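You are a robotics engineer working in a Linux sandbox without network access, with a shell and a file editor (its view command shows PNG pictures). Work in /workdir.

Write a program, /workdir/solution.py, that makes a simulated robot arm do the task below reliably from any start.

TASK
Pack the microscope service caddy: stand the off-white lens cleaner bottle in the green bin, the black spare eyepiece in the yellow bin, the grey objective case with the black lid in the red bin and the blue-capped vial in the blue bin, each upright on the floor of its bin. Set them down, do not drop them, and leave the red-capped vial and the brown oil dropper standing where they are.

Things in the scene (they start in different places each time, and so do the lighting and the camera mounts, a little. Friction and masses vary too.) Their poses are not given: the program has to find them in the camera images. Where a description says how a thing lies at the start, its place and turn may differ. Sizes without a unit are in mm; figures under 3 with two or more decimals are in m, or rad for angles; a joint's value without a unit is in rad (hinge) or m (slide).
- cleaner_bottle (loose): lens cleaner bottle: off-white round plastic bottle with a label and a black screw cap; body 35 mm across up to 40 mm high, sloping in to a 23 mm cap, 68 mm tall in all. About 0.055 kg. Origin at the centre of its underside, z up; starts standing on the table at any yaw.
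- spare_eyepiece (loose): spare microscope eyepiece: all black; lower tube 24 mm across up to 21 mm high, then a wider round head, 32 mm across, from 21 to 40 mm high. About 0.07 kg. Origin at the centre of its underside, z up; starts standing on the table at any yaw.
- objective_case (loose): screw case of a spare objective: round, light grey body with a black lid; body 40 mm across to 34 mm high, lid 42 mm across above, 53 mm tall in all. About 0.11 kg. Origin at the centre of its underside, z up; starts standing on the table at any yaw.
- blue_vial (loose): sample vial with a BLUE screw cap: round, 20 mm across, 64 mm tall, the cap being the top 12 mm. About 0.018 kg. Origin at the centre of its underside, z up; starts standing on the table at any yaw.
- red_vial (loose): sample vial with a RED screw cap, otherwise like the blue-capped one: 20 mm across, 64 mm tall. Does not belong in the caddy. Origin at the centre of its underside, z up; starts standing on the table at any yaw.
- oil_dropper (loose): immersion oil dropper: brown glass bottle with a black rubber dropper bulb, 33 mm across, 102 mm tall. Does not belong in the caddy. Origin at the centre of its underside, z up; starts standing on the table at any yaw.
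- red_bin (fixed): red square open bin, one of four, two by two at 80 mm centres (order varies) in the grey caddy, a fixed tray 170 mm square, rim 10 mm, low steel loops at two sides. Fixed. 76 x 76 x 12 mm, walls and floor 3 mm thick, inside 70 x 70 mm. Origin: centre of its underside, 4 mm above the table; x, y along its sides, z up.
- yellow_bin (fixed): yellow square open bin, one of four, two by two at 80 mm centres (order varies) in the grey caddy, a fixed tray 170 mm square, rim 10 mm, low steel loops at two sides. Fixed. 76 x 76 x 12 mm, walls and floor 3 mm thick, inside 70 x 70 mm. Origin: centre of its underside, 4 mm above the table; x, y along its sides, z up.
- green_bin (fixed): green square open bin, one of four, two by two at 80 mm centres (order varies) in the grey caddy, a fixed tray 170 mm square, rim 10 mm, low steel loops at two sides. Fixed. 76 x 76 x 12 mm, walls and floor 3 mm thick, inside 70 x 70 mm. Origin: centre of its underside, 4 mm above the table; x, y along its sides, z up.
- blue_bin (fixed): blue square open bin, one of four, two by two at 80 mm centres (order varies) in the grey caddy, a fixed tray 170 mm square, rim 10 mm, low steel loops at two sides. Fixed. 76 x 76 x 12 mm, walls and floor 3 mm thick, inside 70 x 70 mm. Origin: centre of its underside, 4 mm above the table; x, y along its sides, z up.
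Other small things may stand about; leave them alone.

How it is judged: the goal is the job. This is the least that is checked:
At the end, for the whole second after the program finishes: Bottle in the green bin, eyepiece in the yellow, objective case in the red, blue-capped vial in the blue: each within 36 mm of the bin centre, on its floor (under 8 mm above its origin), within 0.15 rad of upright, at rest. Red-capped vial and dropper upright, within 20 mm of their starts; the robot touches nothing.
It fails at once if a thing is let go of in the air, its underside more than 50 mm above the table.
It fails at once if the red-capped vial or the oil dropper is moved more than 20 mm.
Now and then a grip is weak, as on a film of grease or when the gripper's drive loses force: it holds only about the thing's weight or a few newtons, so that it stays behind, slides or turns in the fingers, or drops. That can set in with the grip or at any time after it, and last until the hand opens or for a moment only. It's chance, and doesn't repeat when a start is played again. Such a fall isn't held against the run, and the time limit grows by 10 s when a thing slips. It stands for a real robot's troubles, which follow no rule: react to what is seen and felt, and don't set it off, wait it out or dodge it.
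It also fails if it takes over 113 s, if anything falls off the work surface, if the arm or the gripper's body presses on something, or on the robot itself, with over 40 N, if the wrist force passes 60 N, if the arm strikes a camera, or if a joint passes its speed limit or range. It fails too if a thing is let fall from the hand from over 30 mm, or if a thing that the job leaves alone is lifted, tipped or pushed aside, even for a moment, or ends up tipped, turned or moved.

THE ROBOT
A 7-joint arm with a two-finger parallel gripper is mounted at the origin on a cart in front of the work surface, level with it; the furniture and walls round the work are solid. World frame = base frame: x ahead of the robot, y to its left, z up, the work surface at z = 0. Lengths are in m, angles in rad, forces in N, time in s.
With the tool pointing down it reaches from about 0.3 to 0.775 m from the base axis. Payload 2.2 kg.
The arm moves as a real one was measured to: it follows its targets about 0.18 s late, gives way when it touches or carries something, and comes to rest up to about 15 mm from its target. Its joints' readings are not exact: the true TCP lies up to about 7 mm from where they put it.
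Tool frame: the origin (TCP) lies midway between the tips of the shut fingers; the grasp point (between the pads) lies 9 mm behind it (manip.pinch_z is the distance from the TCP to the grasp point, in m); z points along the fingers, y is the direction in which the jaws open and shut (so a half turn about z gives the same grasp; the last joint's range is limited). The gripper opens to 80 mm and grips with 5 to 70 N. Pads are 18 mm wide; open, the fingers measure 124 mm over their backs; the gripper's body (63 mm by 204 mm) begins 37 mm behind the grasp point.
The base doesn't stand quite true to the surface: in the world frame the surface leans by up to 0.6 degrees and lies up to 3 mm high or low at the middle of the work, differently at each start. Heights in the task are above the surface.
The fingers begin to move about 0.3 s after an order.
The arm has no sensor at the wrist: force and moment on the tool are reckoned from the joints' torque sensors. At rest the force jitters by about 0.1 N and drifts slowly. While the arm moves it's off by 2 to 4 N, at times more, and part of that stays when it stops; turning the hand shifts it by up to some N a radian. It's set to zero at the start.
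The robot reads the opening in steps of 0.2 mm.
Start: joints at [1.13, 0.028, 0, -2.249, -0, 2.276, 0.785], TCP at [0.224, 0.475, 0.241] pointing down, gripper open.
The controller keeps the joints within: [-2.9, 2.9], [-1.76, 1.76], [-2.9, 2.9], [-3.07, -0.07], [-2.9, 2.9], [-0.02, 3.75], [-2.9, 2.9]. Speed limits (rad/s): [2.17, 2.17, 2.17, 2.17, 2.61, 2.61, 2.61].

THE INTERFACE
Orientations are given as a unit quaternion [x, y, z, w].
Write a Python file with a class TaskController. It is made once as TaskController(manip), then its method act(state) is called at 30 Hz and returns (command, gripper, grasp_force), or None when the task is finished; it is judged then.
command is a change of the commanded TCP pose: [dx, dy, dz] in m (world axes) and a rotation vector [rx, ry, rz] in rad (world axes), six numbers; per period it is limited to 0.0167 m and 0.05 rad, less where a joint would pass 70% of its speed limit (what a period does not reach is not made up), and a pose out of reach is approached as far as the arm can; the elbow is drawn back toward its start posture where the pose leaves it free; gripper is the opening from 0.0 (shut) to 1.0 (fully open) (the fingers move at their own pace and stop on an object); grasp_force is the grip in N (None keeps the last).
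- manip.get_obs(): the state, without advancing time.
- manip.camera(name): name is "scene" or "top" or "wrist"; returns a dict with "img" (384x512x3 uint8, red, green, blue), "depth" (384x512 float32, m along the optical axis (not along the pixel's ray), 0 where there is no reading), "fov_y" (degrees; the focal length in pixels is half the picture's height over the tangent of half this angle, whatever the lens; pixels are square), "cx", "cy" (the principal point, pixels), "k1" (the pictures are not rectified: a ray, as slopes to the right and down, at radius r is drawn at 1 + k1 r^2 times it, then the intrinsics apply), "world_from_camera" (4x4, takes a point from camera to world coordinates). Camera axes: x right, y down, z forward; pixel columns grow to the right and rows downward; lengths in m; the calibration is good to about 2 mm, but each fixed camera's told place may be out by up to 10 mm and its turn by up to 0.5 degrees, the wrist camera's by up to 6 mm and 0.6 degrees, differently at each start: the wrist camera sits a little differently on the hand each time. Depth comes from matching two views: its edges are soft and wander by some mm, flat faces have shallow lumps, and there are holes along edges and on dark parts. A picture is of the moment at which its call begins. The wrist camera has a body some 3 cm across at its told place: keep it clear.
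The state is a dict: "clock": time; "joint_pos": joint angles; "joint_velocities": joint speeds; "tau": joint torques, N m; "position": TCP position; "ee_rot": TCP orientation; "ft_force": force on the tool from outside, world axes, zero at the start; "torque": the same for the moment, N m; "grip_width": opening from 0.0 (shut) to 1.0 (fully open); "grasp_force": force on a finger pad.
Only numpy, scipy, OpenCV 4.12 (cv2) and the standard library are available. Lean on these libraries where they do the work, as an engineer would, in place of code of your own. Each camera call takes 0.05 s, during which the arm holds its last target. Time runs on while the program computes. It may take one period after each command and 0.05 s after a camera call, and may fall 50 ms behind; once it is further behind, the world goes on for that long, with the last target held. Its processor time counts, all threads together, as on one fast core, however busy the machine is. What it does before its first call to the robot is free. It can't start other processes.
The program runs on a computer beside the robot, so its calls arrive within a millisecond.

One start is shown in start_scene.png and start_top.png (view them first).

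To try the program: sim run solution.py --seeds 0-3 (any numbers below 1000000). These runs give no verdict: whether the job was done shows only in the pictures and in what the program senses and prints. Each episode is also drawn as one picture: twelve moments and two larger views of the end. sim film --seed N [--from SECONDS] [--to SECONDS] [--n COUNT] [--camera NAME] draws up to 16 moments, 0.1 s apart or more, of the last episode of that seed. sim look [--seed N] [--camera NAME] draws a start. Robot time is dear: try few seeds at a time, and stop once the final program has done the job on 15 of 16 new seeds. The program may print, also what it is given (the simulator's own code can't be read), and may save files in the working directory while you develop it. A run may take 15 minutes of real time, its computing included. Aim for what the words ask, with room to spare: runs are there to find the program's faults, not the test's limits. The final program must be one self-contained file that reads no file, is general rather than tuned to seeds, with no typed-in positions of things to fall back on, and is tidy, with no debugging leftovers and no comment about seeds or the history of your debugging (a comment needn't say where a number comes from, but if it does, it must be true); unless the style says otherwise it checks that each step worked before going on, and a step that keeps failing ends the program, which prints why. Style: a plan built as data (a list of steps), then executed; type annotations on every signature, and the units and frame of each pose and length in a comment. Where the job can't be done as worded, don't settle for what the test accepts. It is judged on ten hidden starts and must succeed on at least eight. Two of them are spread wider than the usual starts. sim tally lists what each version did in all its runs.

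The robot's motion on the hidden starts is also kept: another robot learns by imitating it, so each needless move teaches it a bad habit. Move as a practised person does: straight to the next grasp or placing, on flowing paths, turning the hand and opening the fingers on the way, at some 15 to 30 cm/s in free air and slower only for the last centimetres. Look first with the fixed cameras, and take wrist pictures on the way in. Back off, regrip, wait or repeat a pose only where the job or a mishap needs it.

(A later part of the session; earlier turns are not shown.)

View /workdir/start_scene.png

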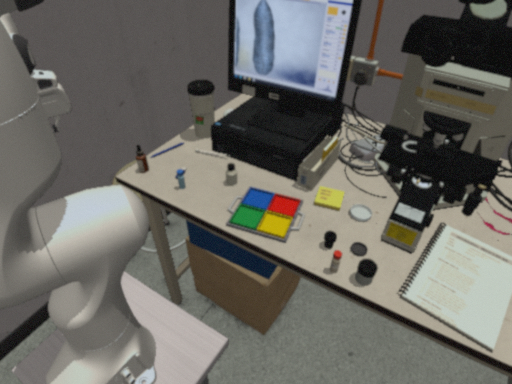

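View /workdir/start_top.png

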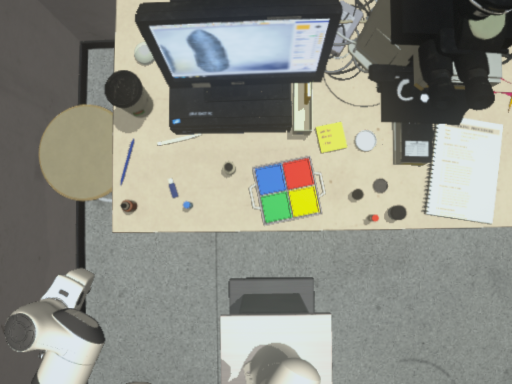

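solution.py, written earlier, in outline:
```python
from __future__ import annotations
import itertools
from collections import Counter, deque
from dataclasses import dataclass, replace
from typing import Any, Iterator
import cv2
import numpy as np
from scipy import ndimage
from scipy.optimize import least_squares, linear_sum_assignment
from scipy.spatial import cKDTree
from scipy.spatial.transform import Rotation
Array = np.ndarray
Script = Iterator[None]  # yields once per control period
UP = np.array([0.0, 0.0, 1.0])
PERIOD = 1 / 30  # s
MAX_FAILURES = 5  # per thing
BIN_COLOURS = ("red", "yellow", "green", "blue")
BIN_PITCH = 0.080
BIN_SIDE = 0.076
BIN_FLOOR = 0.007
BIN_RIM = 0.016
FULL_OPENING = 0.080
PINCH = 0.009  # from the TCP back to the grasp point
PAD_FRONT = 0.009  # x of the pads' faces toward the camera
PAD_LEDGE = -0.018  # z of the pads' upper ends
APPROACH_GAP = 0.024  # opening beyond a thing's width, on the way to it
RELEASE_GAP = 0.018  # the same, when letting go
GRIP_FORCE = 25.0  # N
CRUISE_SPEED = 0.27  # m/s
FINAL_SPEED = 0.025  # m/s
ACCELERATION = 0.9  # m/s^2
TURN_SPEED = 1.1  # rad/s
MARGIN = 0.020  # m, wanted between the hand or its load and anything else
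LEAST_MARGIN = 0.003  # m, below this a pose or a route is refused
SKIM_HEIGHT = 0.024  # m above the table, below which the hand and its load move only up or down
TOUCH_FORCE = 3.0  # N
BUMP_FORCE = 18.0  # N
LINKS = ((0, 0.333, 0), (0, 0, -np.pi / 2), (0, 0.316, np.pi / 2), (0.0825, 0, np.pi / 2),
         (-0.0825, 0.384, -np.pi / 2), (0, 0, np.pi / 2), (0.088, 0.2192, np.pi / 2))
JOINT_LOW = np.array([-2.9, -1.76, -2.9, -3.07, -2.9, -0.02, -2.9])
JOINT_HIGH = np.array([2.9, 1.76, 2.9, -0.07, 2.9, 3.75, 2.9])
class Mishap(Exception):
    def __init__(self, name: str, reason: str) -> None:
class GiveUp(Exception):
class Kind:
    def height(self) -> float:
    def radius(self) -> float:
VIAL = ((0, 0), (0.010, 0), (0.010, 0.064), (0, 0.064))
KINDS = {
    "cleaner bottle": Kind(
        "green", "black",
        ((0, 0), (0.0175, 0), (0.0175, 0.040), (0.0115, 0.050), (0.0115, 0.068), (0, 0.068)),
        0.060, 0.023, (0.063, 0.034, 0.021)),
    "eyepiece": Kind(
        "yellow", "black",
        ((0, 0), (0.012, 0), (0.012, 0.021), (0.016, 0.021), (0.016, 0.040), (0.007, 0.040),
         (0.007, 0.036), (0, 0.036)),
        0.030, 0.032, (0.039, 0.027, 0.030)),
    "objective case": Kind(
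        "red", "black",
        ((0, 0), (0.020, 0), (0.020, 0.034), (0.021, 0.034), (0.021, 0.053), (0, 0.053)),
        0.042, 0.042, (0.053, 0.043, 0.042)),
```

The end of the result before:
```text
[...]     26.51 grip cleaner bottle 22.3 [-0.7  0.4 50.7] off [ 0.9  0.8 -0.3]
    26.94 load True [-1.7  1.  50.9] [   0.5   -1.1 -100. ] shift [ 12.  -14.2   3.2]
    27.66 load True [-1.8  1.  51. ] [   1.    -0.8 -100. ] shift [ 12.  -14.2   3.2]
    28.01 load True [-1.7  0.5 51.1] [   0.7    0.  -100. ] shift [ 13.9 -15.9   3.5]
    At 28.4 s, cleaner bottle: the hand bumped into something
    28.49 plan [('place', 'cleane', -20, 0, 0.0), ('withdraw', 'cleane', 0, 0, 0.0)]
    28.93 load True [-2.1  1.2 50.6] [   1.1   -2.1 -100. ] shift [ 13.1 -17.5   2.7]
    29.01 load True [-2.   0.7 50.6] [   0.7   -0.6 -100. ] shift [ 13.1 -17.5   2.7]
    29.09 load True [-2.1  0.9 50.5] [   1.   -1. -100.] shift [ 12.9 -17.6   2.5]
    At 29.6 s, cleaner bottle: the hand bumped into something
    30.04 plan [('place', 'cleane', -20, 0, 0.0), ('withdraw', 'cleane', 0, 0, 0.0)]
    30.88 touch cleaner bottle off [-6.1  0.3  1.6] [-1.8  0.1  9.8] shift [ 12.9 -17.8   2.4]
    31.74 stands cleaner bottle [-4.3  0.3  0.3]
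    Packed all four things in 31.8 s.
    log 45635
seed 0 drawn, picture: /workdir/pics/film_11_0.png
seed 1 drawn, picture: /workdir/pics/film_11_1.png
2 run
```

```bash
cd /workdir; cat > pl.py <<'E'
import numpy as np,cv2,pickle,sys
def plot(rows,t,fn,W=1900,H=230):
    ims=[]
    for name,Y,lo,hi in rows:
        im=np.full((H,W,3),255,np.uint8);Y=np.asarray(Y).reshape(len(t),-1)
        X=(t-t[0])/(t[-1]-t[0])*(W-1)
        for s in np.arange(np.ceil(t[0]),t[-1]):
            x=int((s-t[0])/(t[-1]-t[0])*W);im[:,x]=220;cv2.putText(im,str(int(s)),(x+2,H-4),0,.4,(0,0,0))
        for v in np.linspace(lo,hi,5): im[min(H-1,int((hi-v)/(hi-lo)*H))]=200;cv2.putText(im,f'{v:g}',(2,int((hi-v)/(hi-lo)*H)+12),0,.4,(0,0,0))
        for k in range(Y.shape[1]):
            cv2.polylines(im,[np.c_[X,(hi-Y[:,k])/(hi-lo)*H].astype(np.int32)],False,[(0,0,255),(0,160,0),(255,0,0),(0,0,0),(200,0,200),(0,170,200),(150,150,0)][k],1,cv2.LINE_AA)
        cv2.putText(im,name,(60,15),0,.5,(0,0,0));ims.append(im)
    cv2.imwrite(fn,np.vstack(ims))
if __name__=='__main__':
    log,pics,ev=pickle.load(open(f'logs/{sys.argv[1]}.pkl','rb'))
    t=np.array([l[0]['clock'] for l in log]);m=(t>=float(sys.argv[2]))&(t<=float(sys.argv[3]))
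    p=np.array([l[0]['position'] for l in log]);a=np.array([l[1][:3] for l in log]);b=np.array([l[2][:3] for l in log])
    due=np.mean([np.array([np.interp(t-o,t,a[:,k]) for k in range(3)]).T for o in np.linspace(.09,.33,7)],0)
    v=np.gradient(p,t,axis=0)
    f=np.array([l[0]['ft_force'] for l in log])
    g=np.array([[l[0]['grip_width']*80,l[0]['grasp_force'],l[3]*1e3] for l in log])
    plot([('vel',np.c_[v,np.linalg.norm(v,axis=1)][m]*1e3,-300,300),('z, aim',np.c_[p[:,2],a[:,2]][m]*1e3,0,200),('pos-due',(p-due)[m]*1e3,-16,16),('bias',b[m]*1e3,-16,16),('force',f[m],-20,20),('grip',g[m],0,80)],t[m],'pics/p.png')
E
python3 pl.py 45635 0 19
```

View /workdir/pics/p.png

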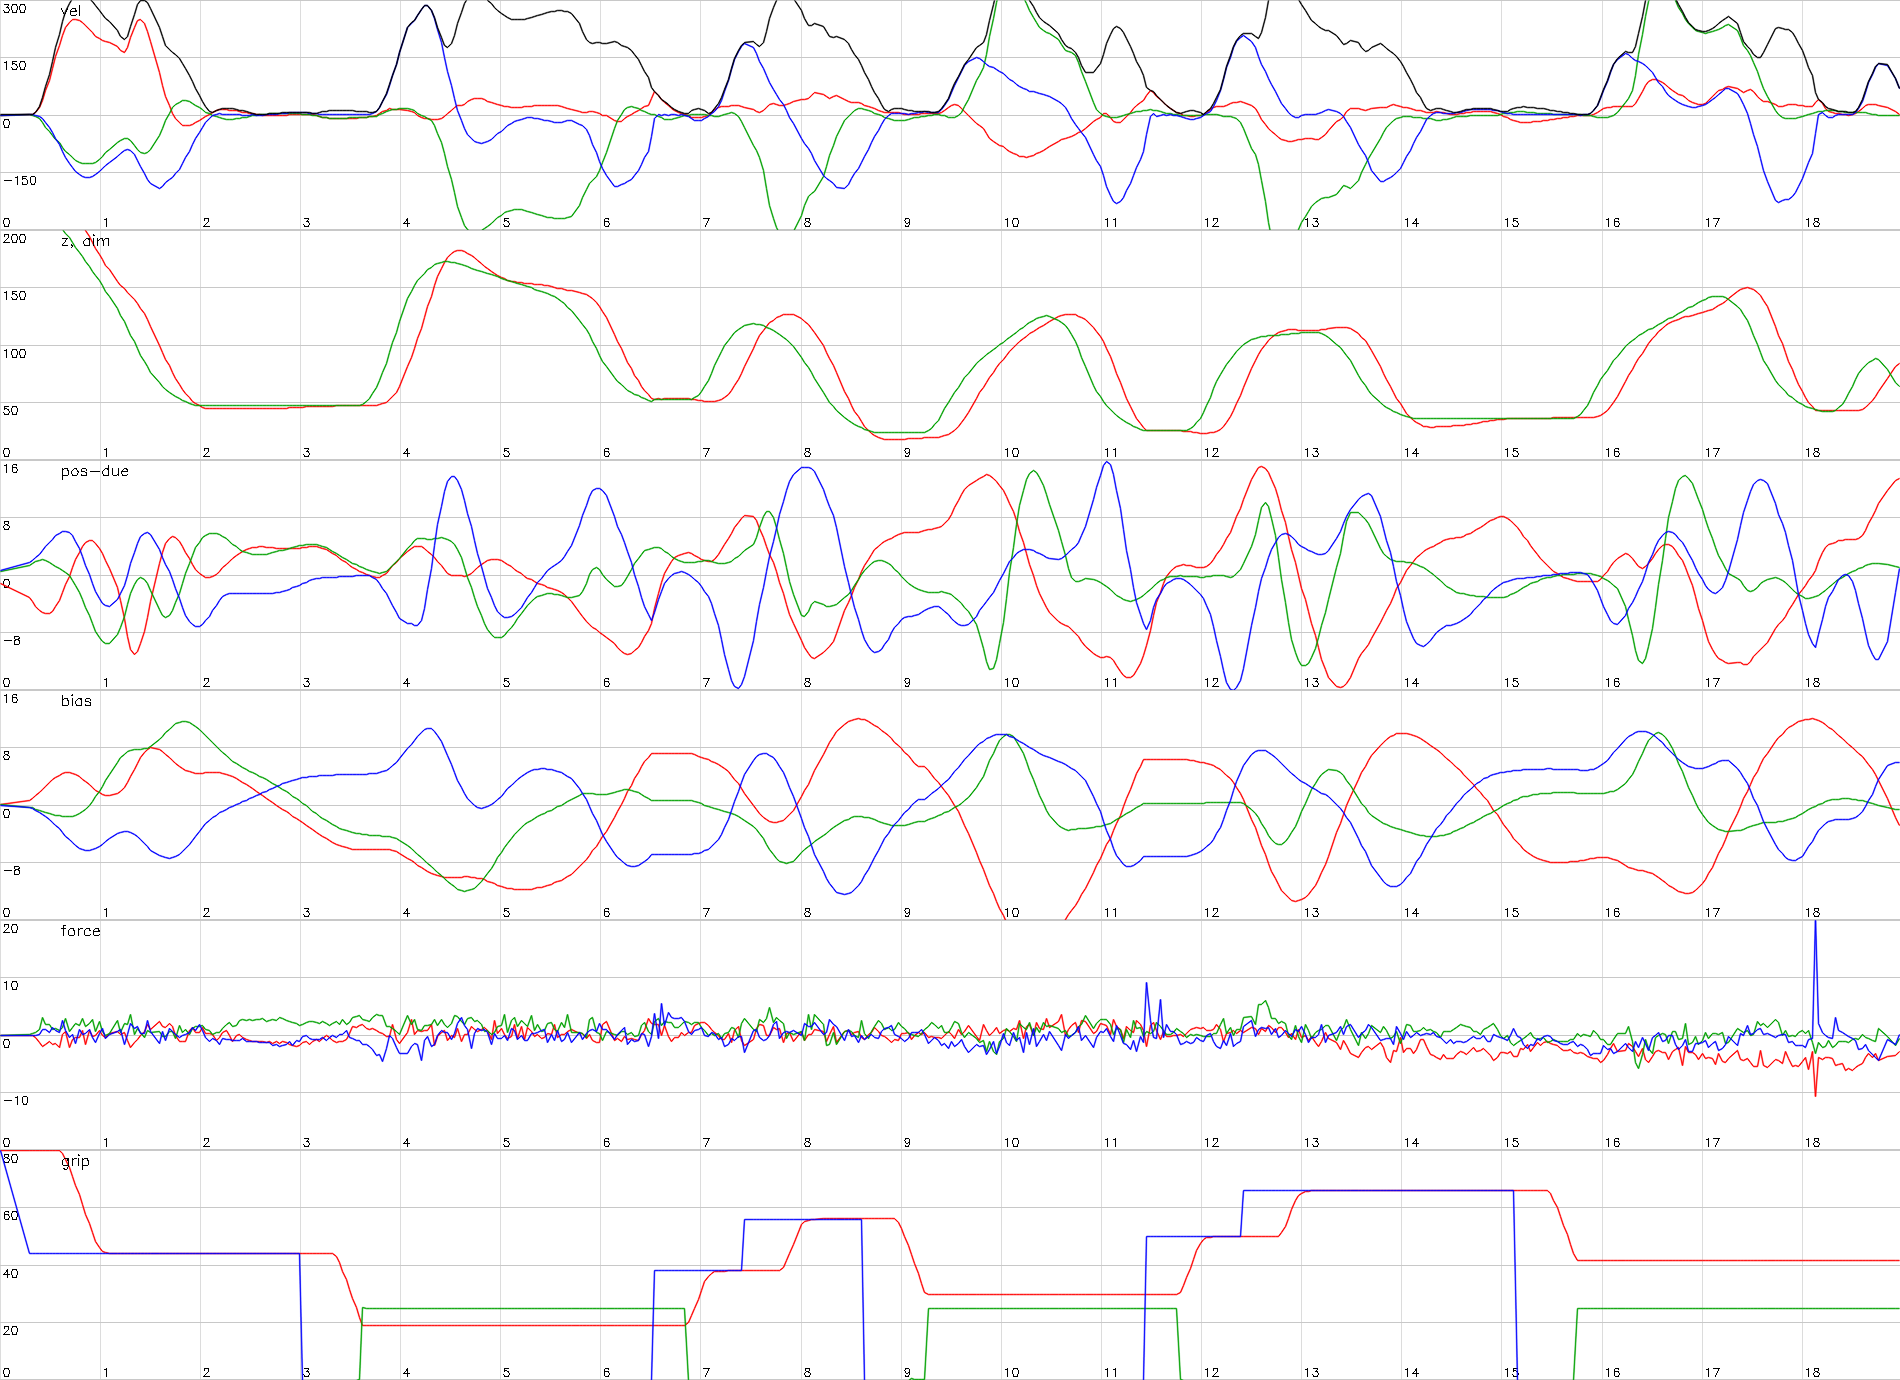

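```bash
cd /workdir; cat > idn.py <<'E'
import numpy as np,pickle,sys,cv2
import solution as S
from pl import plot
from scipy.spatial.transform import Rotation as R
np.set_printoptions(precision=4,suppress=True,linewidth=150)
def jac(q):
    F=S.link_frames(q);T=F[-1];ax=F[:,:3,2]
    return T,np.c_[np.cross(ax,T[:3,3]-F[:,:3,3]),ax].T
def load(n):
    if n=='fly':
        log,_=pickle.load(open('fly.pkl','rb'));aim=[np.r_[l[1],l[2],0] for l in log];bias=[np.zeros(6)]*len(log)
    else:
        log,_,_=pickle.load(open(f'logs/{n}.pkl','rb'));aim=[l[1] for l in log];bias=[l[2] for l in log]
    st=[l[0] for l in log];t=np.array([s['clock'] for s in st]);q=np.array([s['joint_pos'] for s in st]);qd=np.array([s['joint_velocities'] for s in st])
    qf=np.array([np.interp(t+.2,t,q[:,k]) for k in range(7)]).T
    qc=[];sp=st[0]['position'].copy();sr=R.from_quat(st[0]['ee_rot'])
    for a,b,x in zip(aim,bias,qf):
        mv=a[:3]+b[:3]-sp;sp=sp+mv*min(1,.0165/(np.linalg.norm(mv)+1e-12))
        tr=(R.from_rotvec(b[3:])*R.from_matrix(S.rotation_of(a))*sr.inv()).as_rotvec();sr=R.from_rotvec(tr*min(1,.049/(np.linalg.norm(tr)+1e-12)))*sr
        x=x.copy()
        for _ in range(3):
            T,J=jac(x);x+=np.linalg.pinv(J)@np.r_[sp-T[:3,3],R.from_matrix(sr.as_matrix()@T[:3,:3].T).as_rotvec()]
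        qc.append(x)
    tc=np.r_[t[1:]-1/30,t[-1]]
    return t,q,qd,tc,np.array(qc)
if __name__=='__main__':
  ims=[]
  for n in ('fly','45061','45635'):
    t,q,qd,tc,qc=load(n);row=[]
    qdd=np.gradient(qd,t,axis=0)
    for k in range(7):
        best=None
        for lag in np.arange(0,.3,.01):
            e=np.interp(t-lag,tc,qc[:,k])-q[:,k];m=abs(qd[:,k])>.02
            A=np.c_[qd[:,k],np.sign(qd[:,k]),qdd[:,k],np.ones(len(t))]
            p=np.linalg.lstsq(A[m],e[m],rcond=None)[0];r=(e-A@p)[m].std()
            if best is None or r<best[0]: best=(r,lag,p,e)
        r,lag,p,e=best;print(n,k+1,round(r,4),lag,p)
        im=np.full((260,260,3),255,np.uint8);im[130]=200;im[:,130]=200
        cv2.polylines(im,[np.c_[130+qd[:,k]*400,130-(e-p[0]*qd[:,k]-p[2]*qdd[:,k])*4000].astype(np.int32)],False,(200,0,0));row.append(im)
    ims.append(np.hstack(row))
  cv2.imwrite('pics/f.png',np.vstack(ims))
  t,q,qd,tc,qc=load('fly');m=t<15
  plot([(f'j{k+1}',np.c_[np.interp(t-.18,tc,qc[:,k])-q[:,k],qd[:,k]*.1][m]*1e3,-40,40) for k in range(7)],t[m],'pics/p.png',H=190)
E
python3 idn.py
```

View /workdir/pics/f.png

View /workdir/pics/p.png

```text
fly 1 0.0065 0.19 [ 0.0103  0.0034 -0.0097 -0.0034]
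fly 2 0.0104 0.18 [ 0.103   0.0128  0.0021 -0.0011]
fly 3 0.0054 0.07 [ 0.2009 -0.0039  0.0128  0.0062]
fly 4 0.0081 0.29 [-0.0037  0.0237 -0.0093 -0.0054]
fly 5 0.0028 0.0 [0.1031 0.0156 0.0165 0.0156]
fly 6 0.0078 0.16 [ 0.0872  0.0152  0.0011 -0.0024]
fly 7 0.004 0.18 [ 0.0303  0.024  -0.0105 -0.0113]
45061 1 0.009 0.08 [ 0.1073  0.0159  0.006  -0.0006]
45061 2 0.0112 0.12 [ 0.1378  0.0187  0.005  -0.0051]
45061 3 0.0109 0.29 [-0.1298  0.0102  0.0023  0.0049]
45061 4 0.0109 0.18 [ 0.0961  0.024  -0.0034 -0.0055]
45061 5 0.0088 0.09 [0.1837 0.0113 0.0027 0.0049]
45061 6 0.0106 0.09 [ 0.1223  0.0147  0.0106 -0.0017]
45061 7 0.0119 0.11 [ 0.1282  0.0241 -0.0004  0.0032]
45635 1 0.0084 0.06 [ 0.1099  0.0203  0.0082 -0.0007]
45635 2 0.0109 0.12 [ 0.1352  0.0154  0.0056 -0.0081]
45635 3 0.0116 0.29 [-0.1644  0.0152  0.0041  0.0045]
45635 4 0.0113 0.18 [ 0.1073  0.0195 -0.0025 -0.0097]
45635 5 0.0072 0.11 [0.1609 0.0145 0.0011 0.0064]
45635 6 0.0099 0.09 [0.1149 0.014  0.0104 0.0022]
45635 7 0.0149 0.08 [ 0.1391  0.0297  0.0039 -0.001 ]
```

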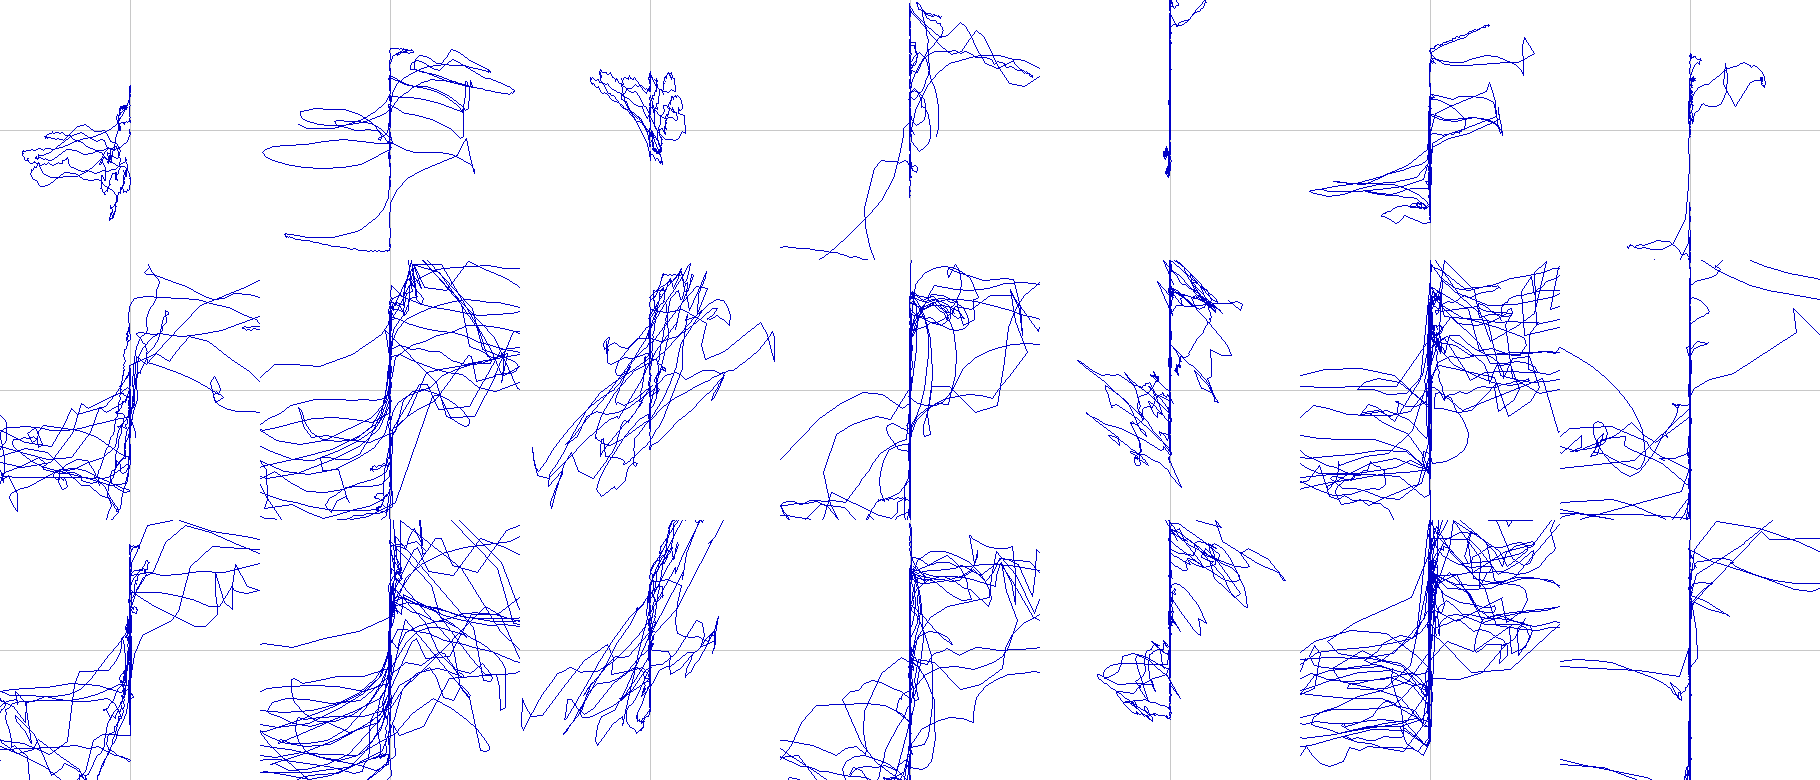

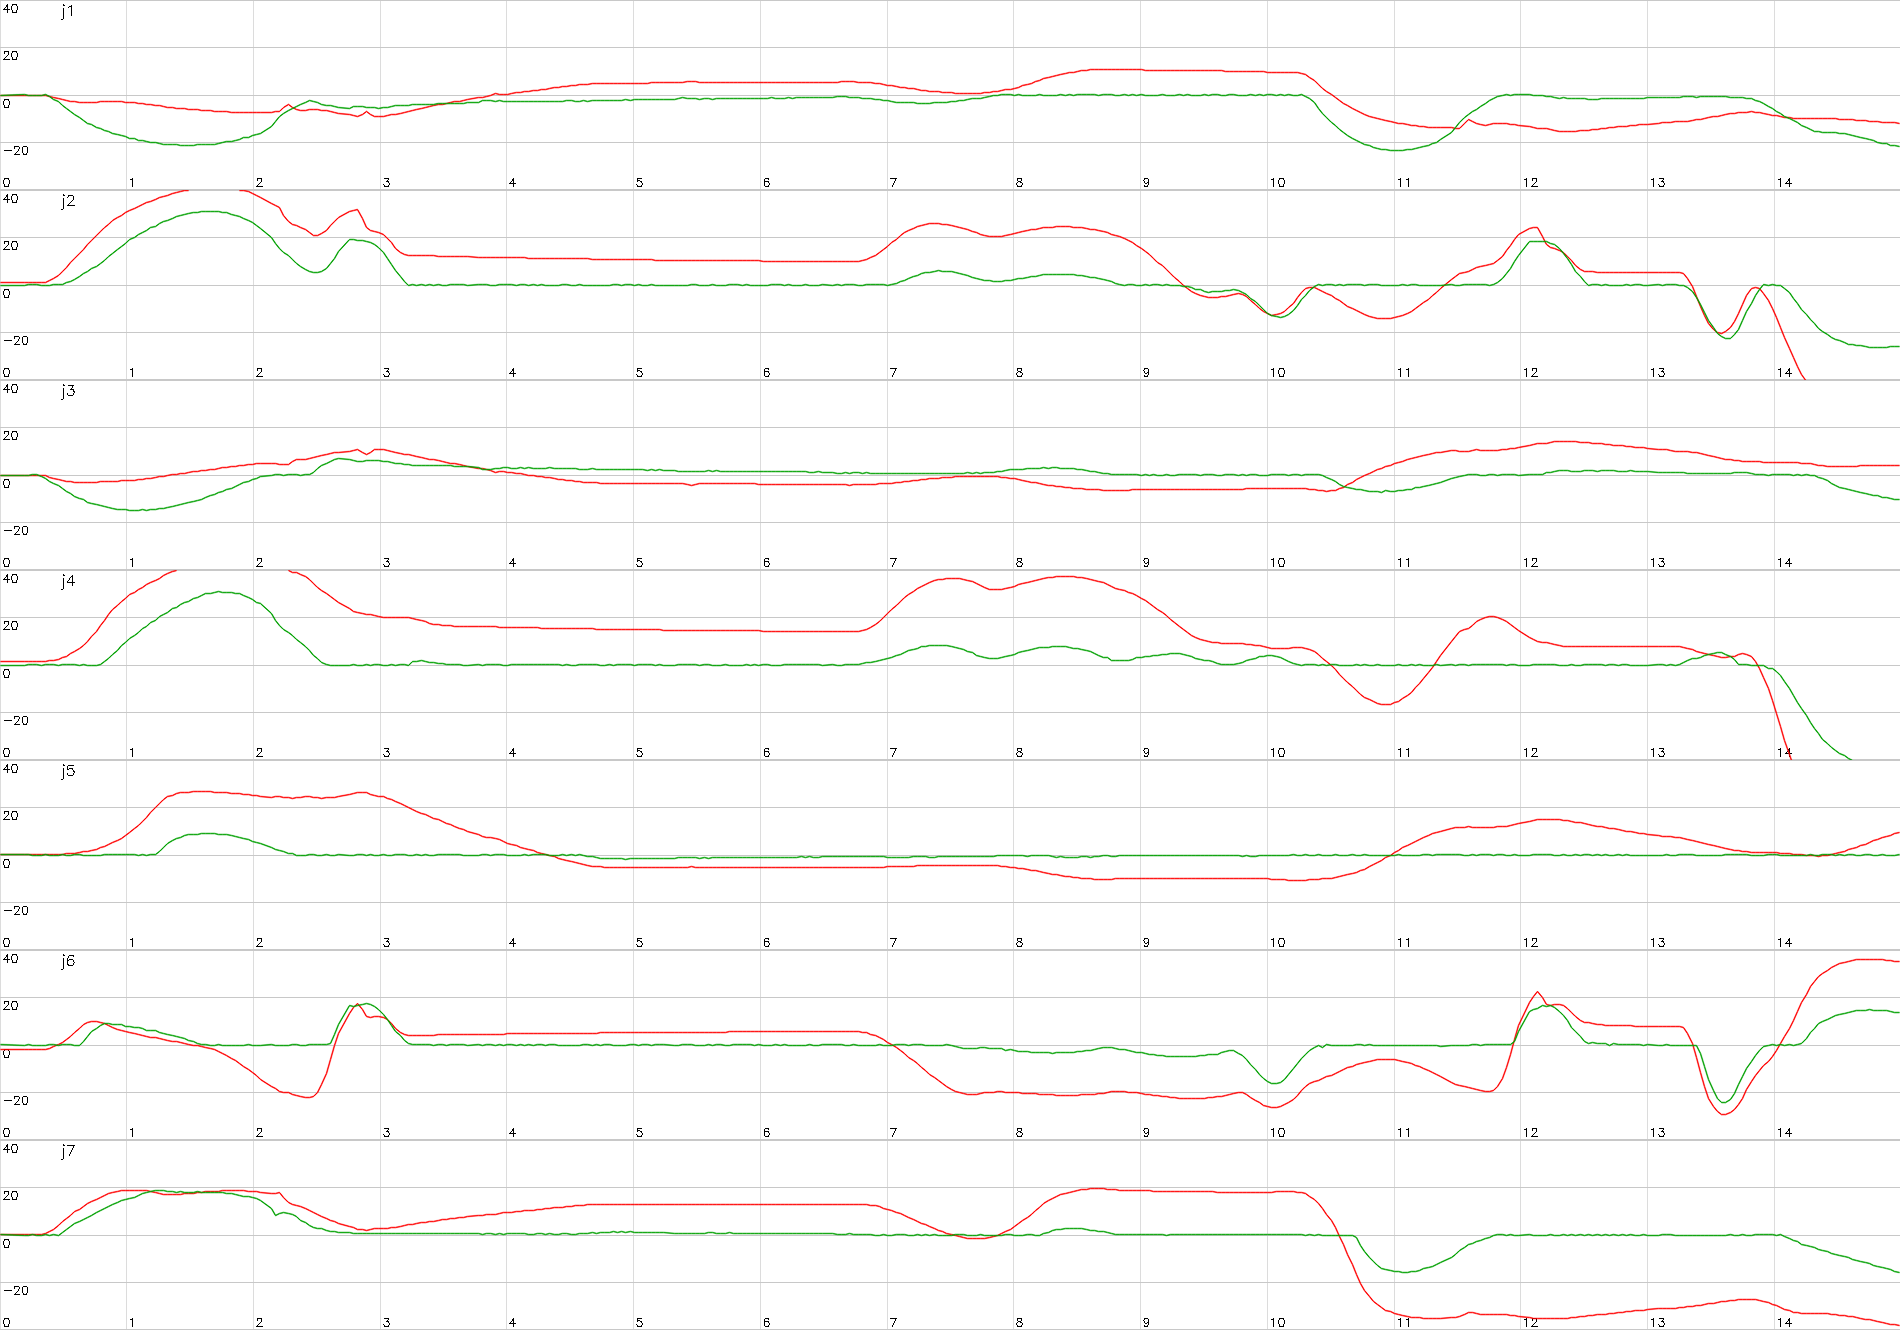

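```bash
cd /workdir; cat > plant.py <<'E'
import numpy as np,pickle
import solution as S
from idn import load,jac
from scipy.optimize import least_squares
np.set_printoptions(precision=3,suppress=True,linewidth=150)
MS=[4.97,.647,3.229,3.588,1.226,1.667,1.5]
COM=np.array([(.004,.002,-.05),(-.003,-.029,.003),(.028,.039,-.067),(-.053,.104,.027),(-.012,.041,-.038),(.06,-.014,-.01),(0,0,-.115)])
IN=[.01,.02,.025,.022,.02,.004,.008]
def mass(q):
    F=S.link_frames(q);ax=F[:,:3,2];M=np.zeros((7,7))
    for i in range(7):
        c=F[i,:3,:3]@COM[i]+F[i,:3,3];Jv=np.cross(ax,c-F[:,:3,3]).T;Jv[:,i+1:]=0;Jw=ax.T.copy();Jw[:,i+1:]=0
        M+=MS[i]*Jv.T@Jv+IN[i]*Jw.T@Jw
    return M
KQ=np.array([40,30,50,25,35,25,10.]);DQ=np.array([4,6,5,5,3,2,1.])
# params: kx kr dx dr kq dq arm delay tf fr(7)
P0=np.array([400,15,37,2,1,1,.15,.05,.03,.8,.8,.8,.8,.5,.4,.4])
def step(P,q,v,qc,J,M,h):
    Jv=J[:3].T@J[:3];Jw=J[3:].T@J[3:];c=lambda i:P[:,i,None,None]
    K=c(0)*Jv+c(1)*Jw+c(4)*np.diag(KQ);D=c(2)*Jv+c(3)*Jw+c(5)*np.diag(DQ);Mm=M+c(6)*np.eye(7)
    b=np.einsum('bij,bj->bi',Mm,v)+h*np.einsum('bij,bj->bi',K,qc-q);A=Mm+h*D+h*h*K*.5
    f=P[:,9:16];w=v
    for it in range(4):
        w=np.linalg.solve(A+h*(f/np.maximum(abs(w),.002))[:,:,None]*np.eye(7),b[...,None])[...,0] if it else np.linalg.solve(A+h*(f/np.maximum(abs(w),.01))[:,:,None]*np.eye(7),b[...,None])[...,0]
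    return q+h*w,w
if __name__=='__main__':
  h=1/120;data=[]
  for n,segs in (('fly',[(0,23)]),('45061',[(0,6.1),(8,12.6),(15.6,21.2),(22,29)]),('45635',[(0,6.4),(7,11.3),(12,18),(24,28.3)])):
    t,q,qd,tc,qc=load(n)
    for a,b in segs:
        T=np.arange(a,b,h);Q=np.array([np.interp(T,t,q[:,k]) for k in range(7)]).T;V=np.array([np.interp(a,t,qd[:,k]) for k in range(7)])
        data.append((T,Q,V,tc,qc,[jac(x)[1] for x in Q],[mass(x) for x in Q]))
  def sim(P):
    out=[]
    for T,Q,V,tc,qc,Js,Ms in data:
        C=np.array([[np.interp(T-p[7],tc+1/60,qc[:,k]) for k in range(7)] for p in P]).transpose(2,0,1)
        q=np.tile(Q[0],(len(P),1));v=np.tile(V,(len(P),1));u=C[0]
        for i in range(len(T)):
            if i%4==0: out.append((q-Q[i])@Js[i].T*[1,1,1,.2,.2,.2])
            u=u+(C[i]-u)*(1-np.exp(-h/P[:,8:9]))
            q,v=step(P,q,v,u,Js[i],Ms[i],h)
    return np.array(out).transpose(1,0,2)*1e3
  f=lambda x:sim(np.exp(x)[None]).ravel()
  def J(x):
    r=sim(np.exp(np.vstack([x,x+.02*np.eye(len(x))]))).reshape(len(x)+1,-1);return (r[1:]-r[0]).T/.02
  print(sim(P0[None])[0].std(0))
  r=least_squares(f,np.log(P0),J,max_nfev=25);P=np.exp(r.x);print(P,r.fun.reshape(-1,6).std(0));np.save('P.npy',P)
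E
OMP_NUM_THREADS=1 python3 plant.py
```

```text
[3.205 2.661 2.917 1.331 1.369 2.873]
[368.458  18.465  22.667   2.147   1.682   1.802   0.      0.029   0.062   0.855   1.058   0.812   1.75    1.775   0.82    0.937] [1.597 1.99  2.64  0.588 0.767 1.597]
```

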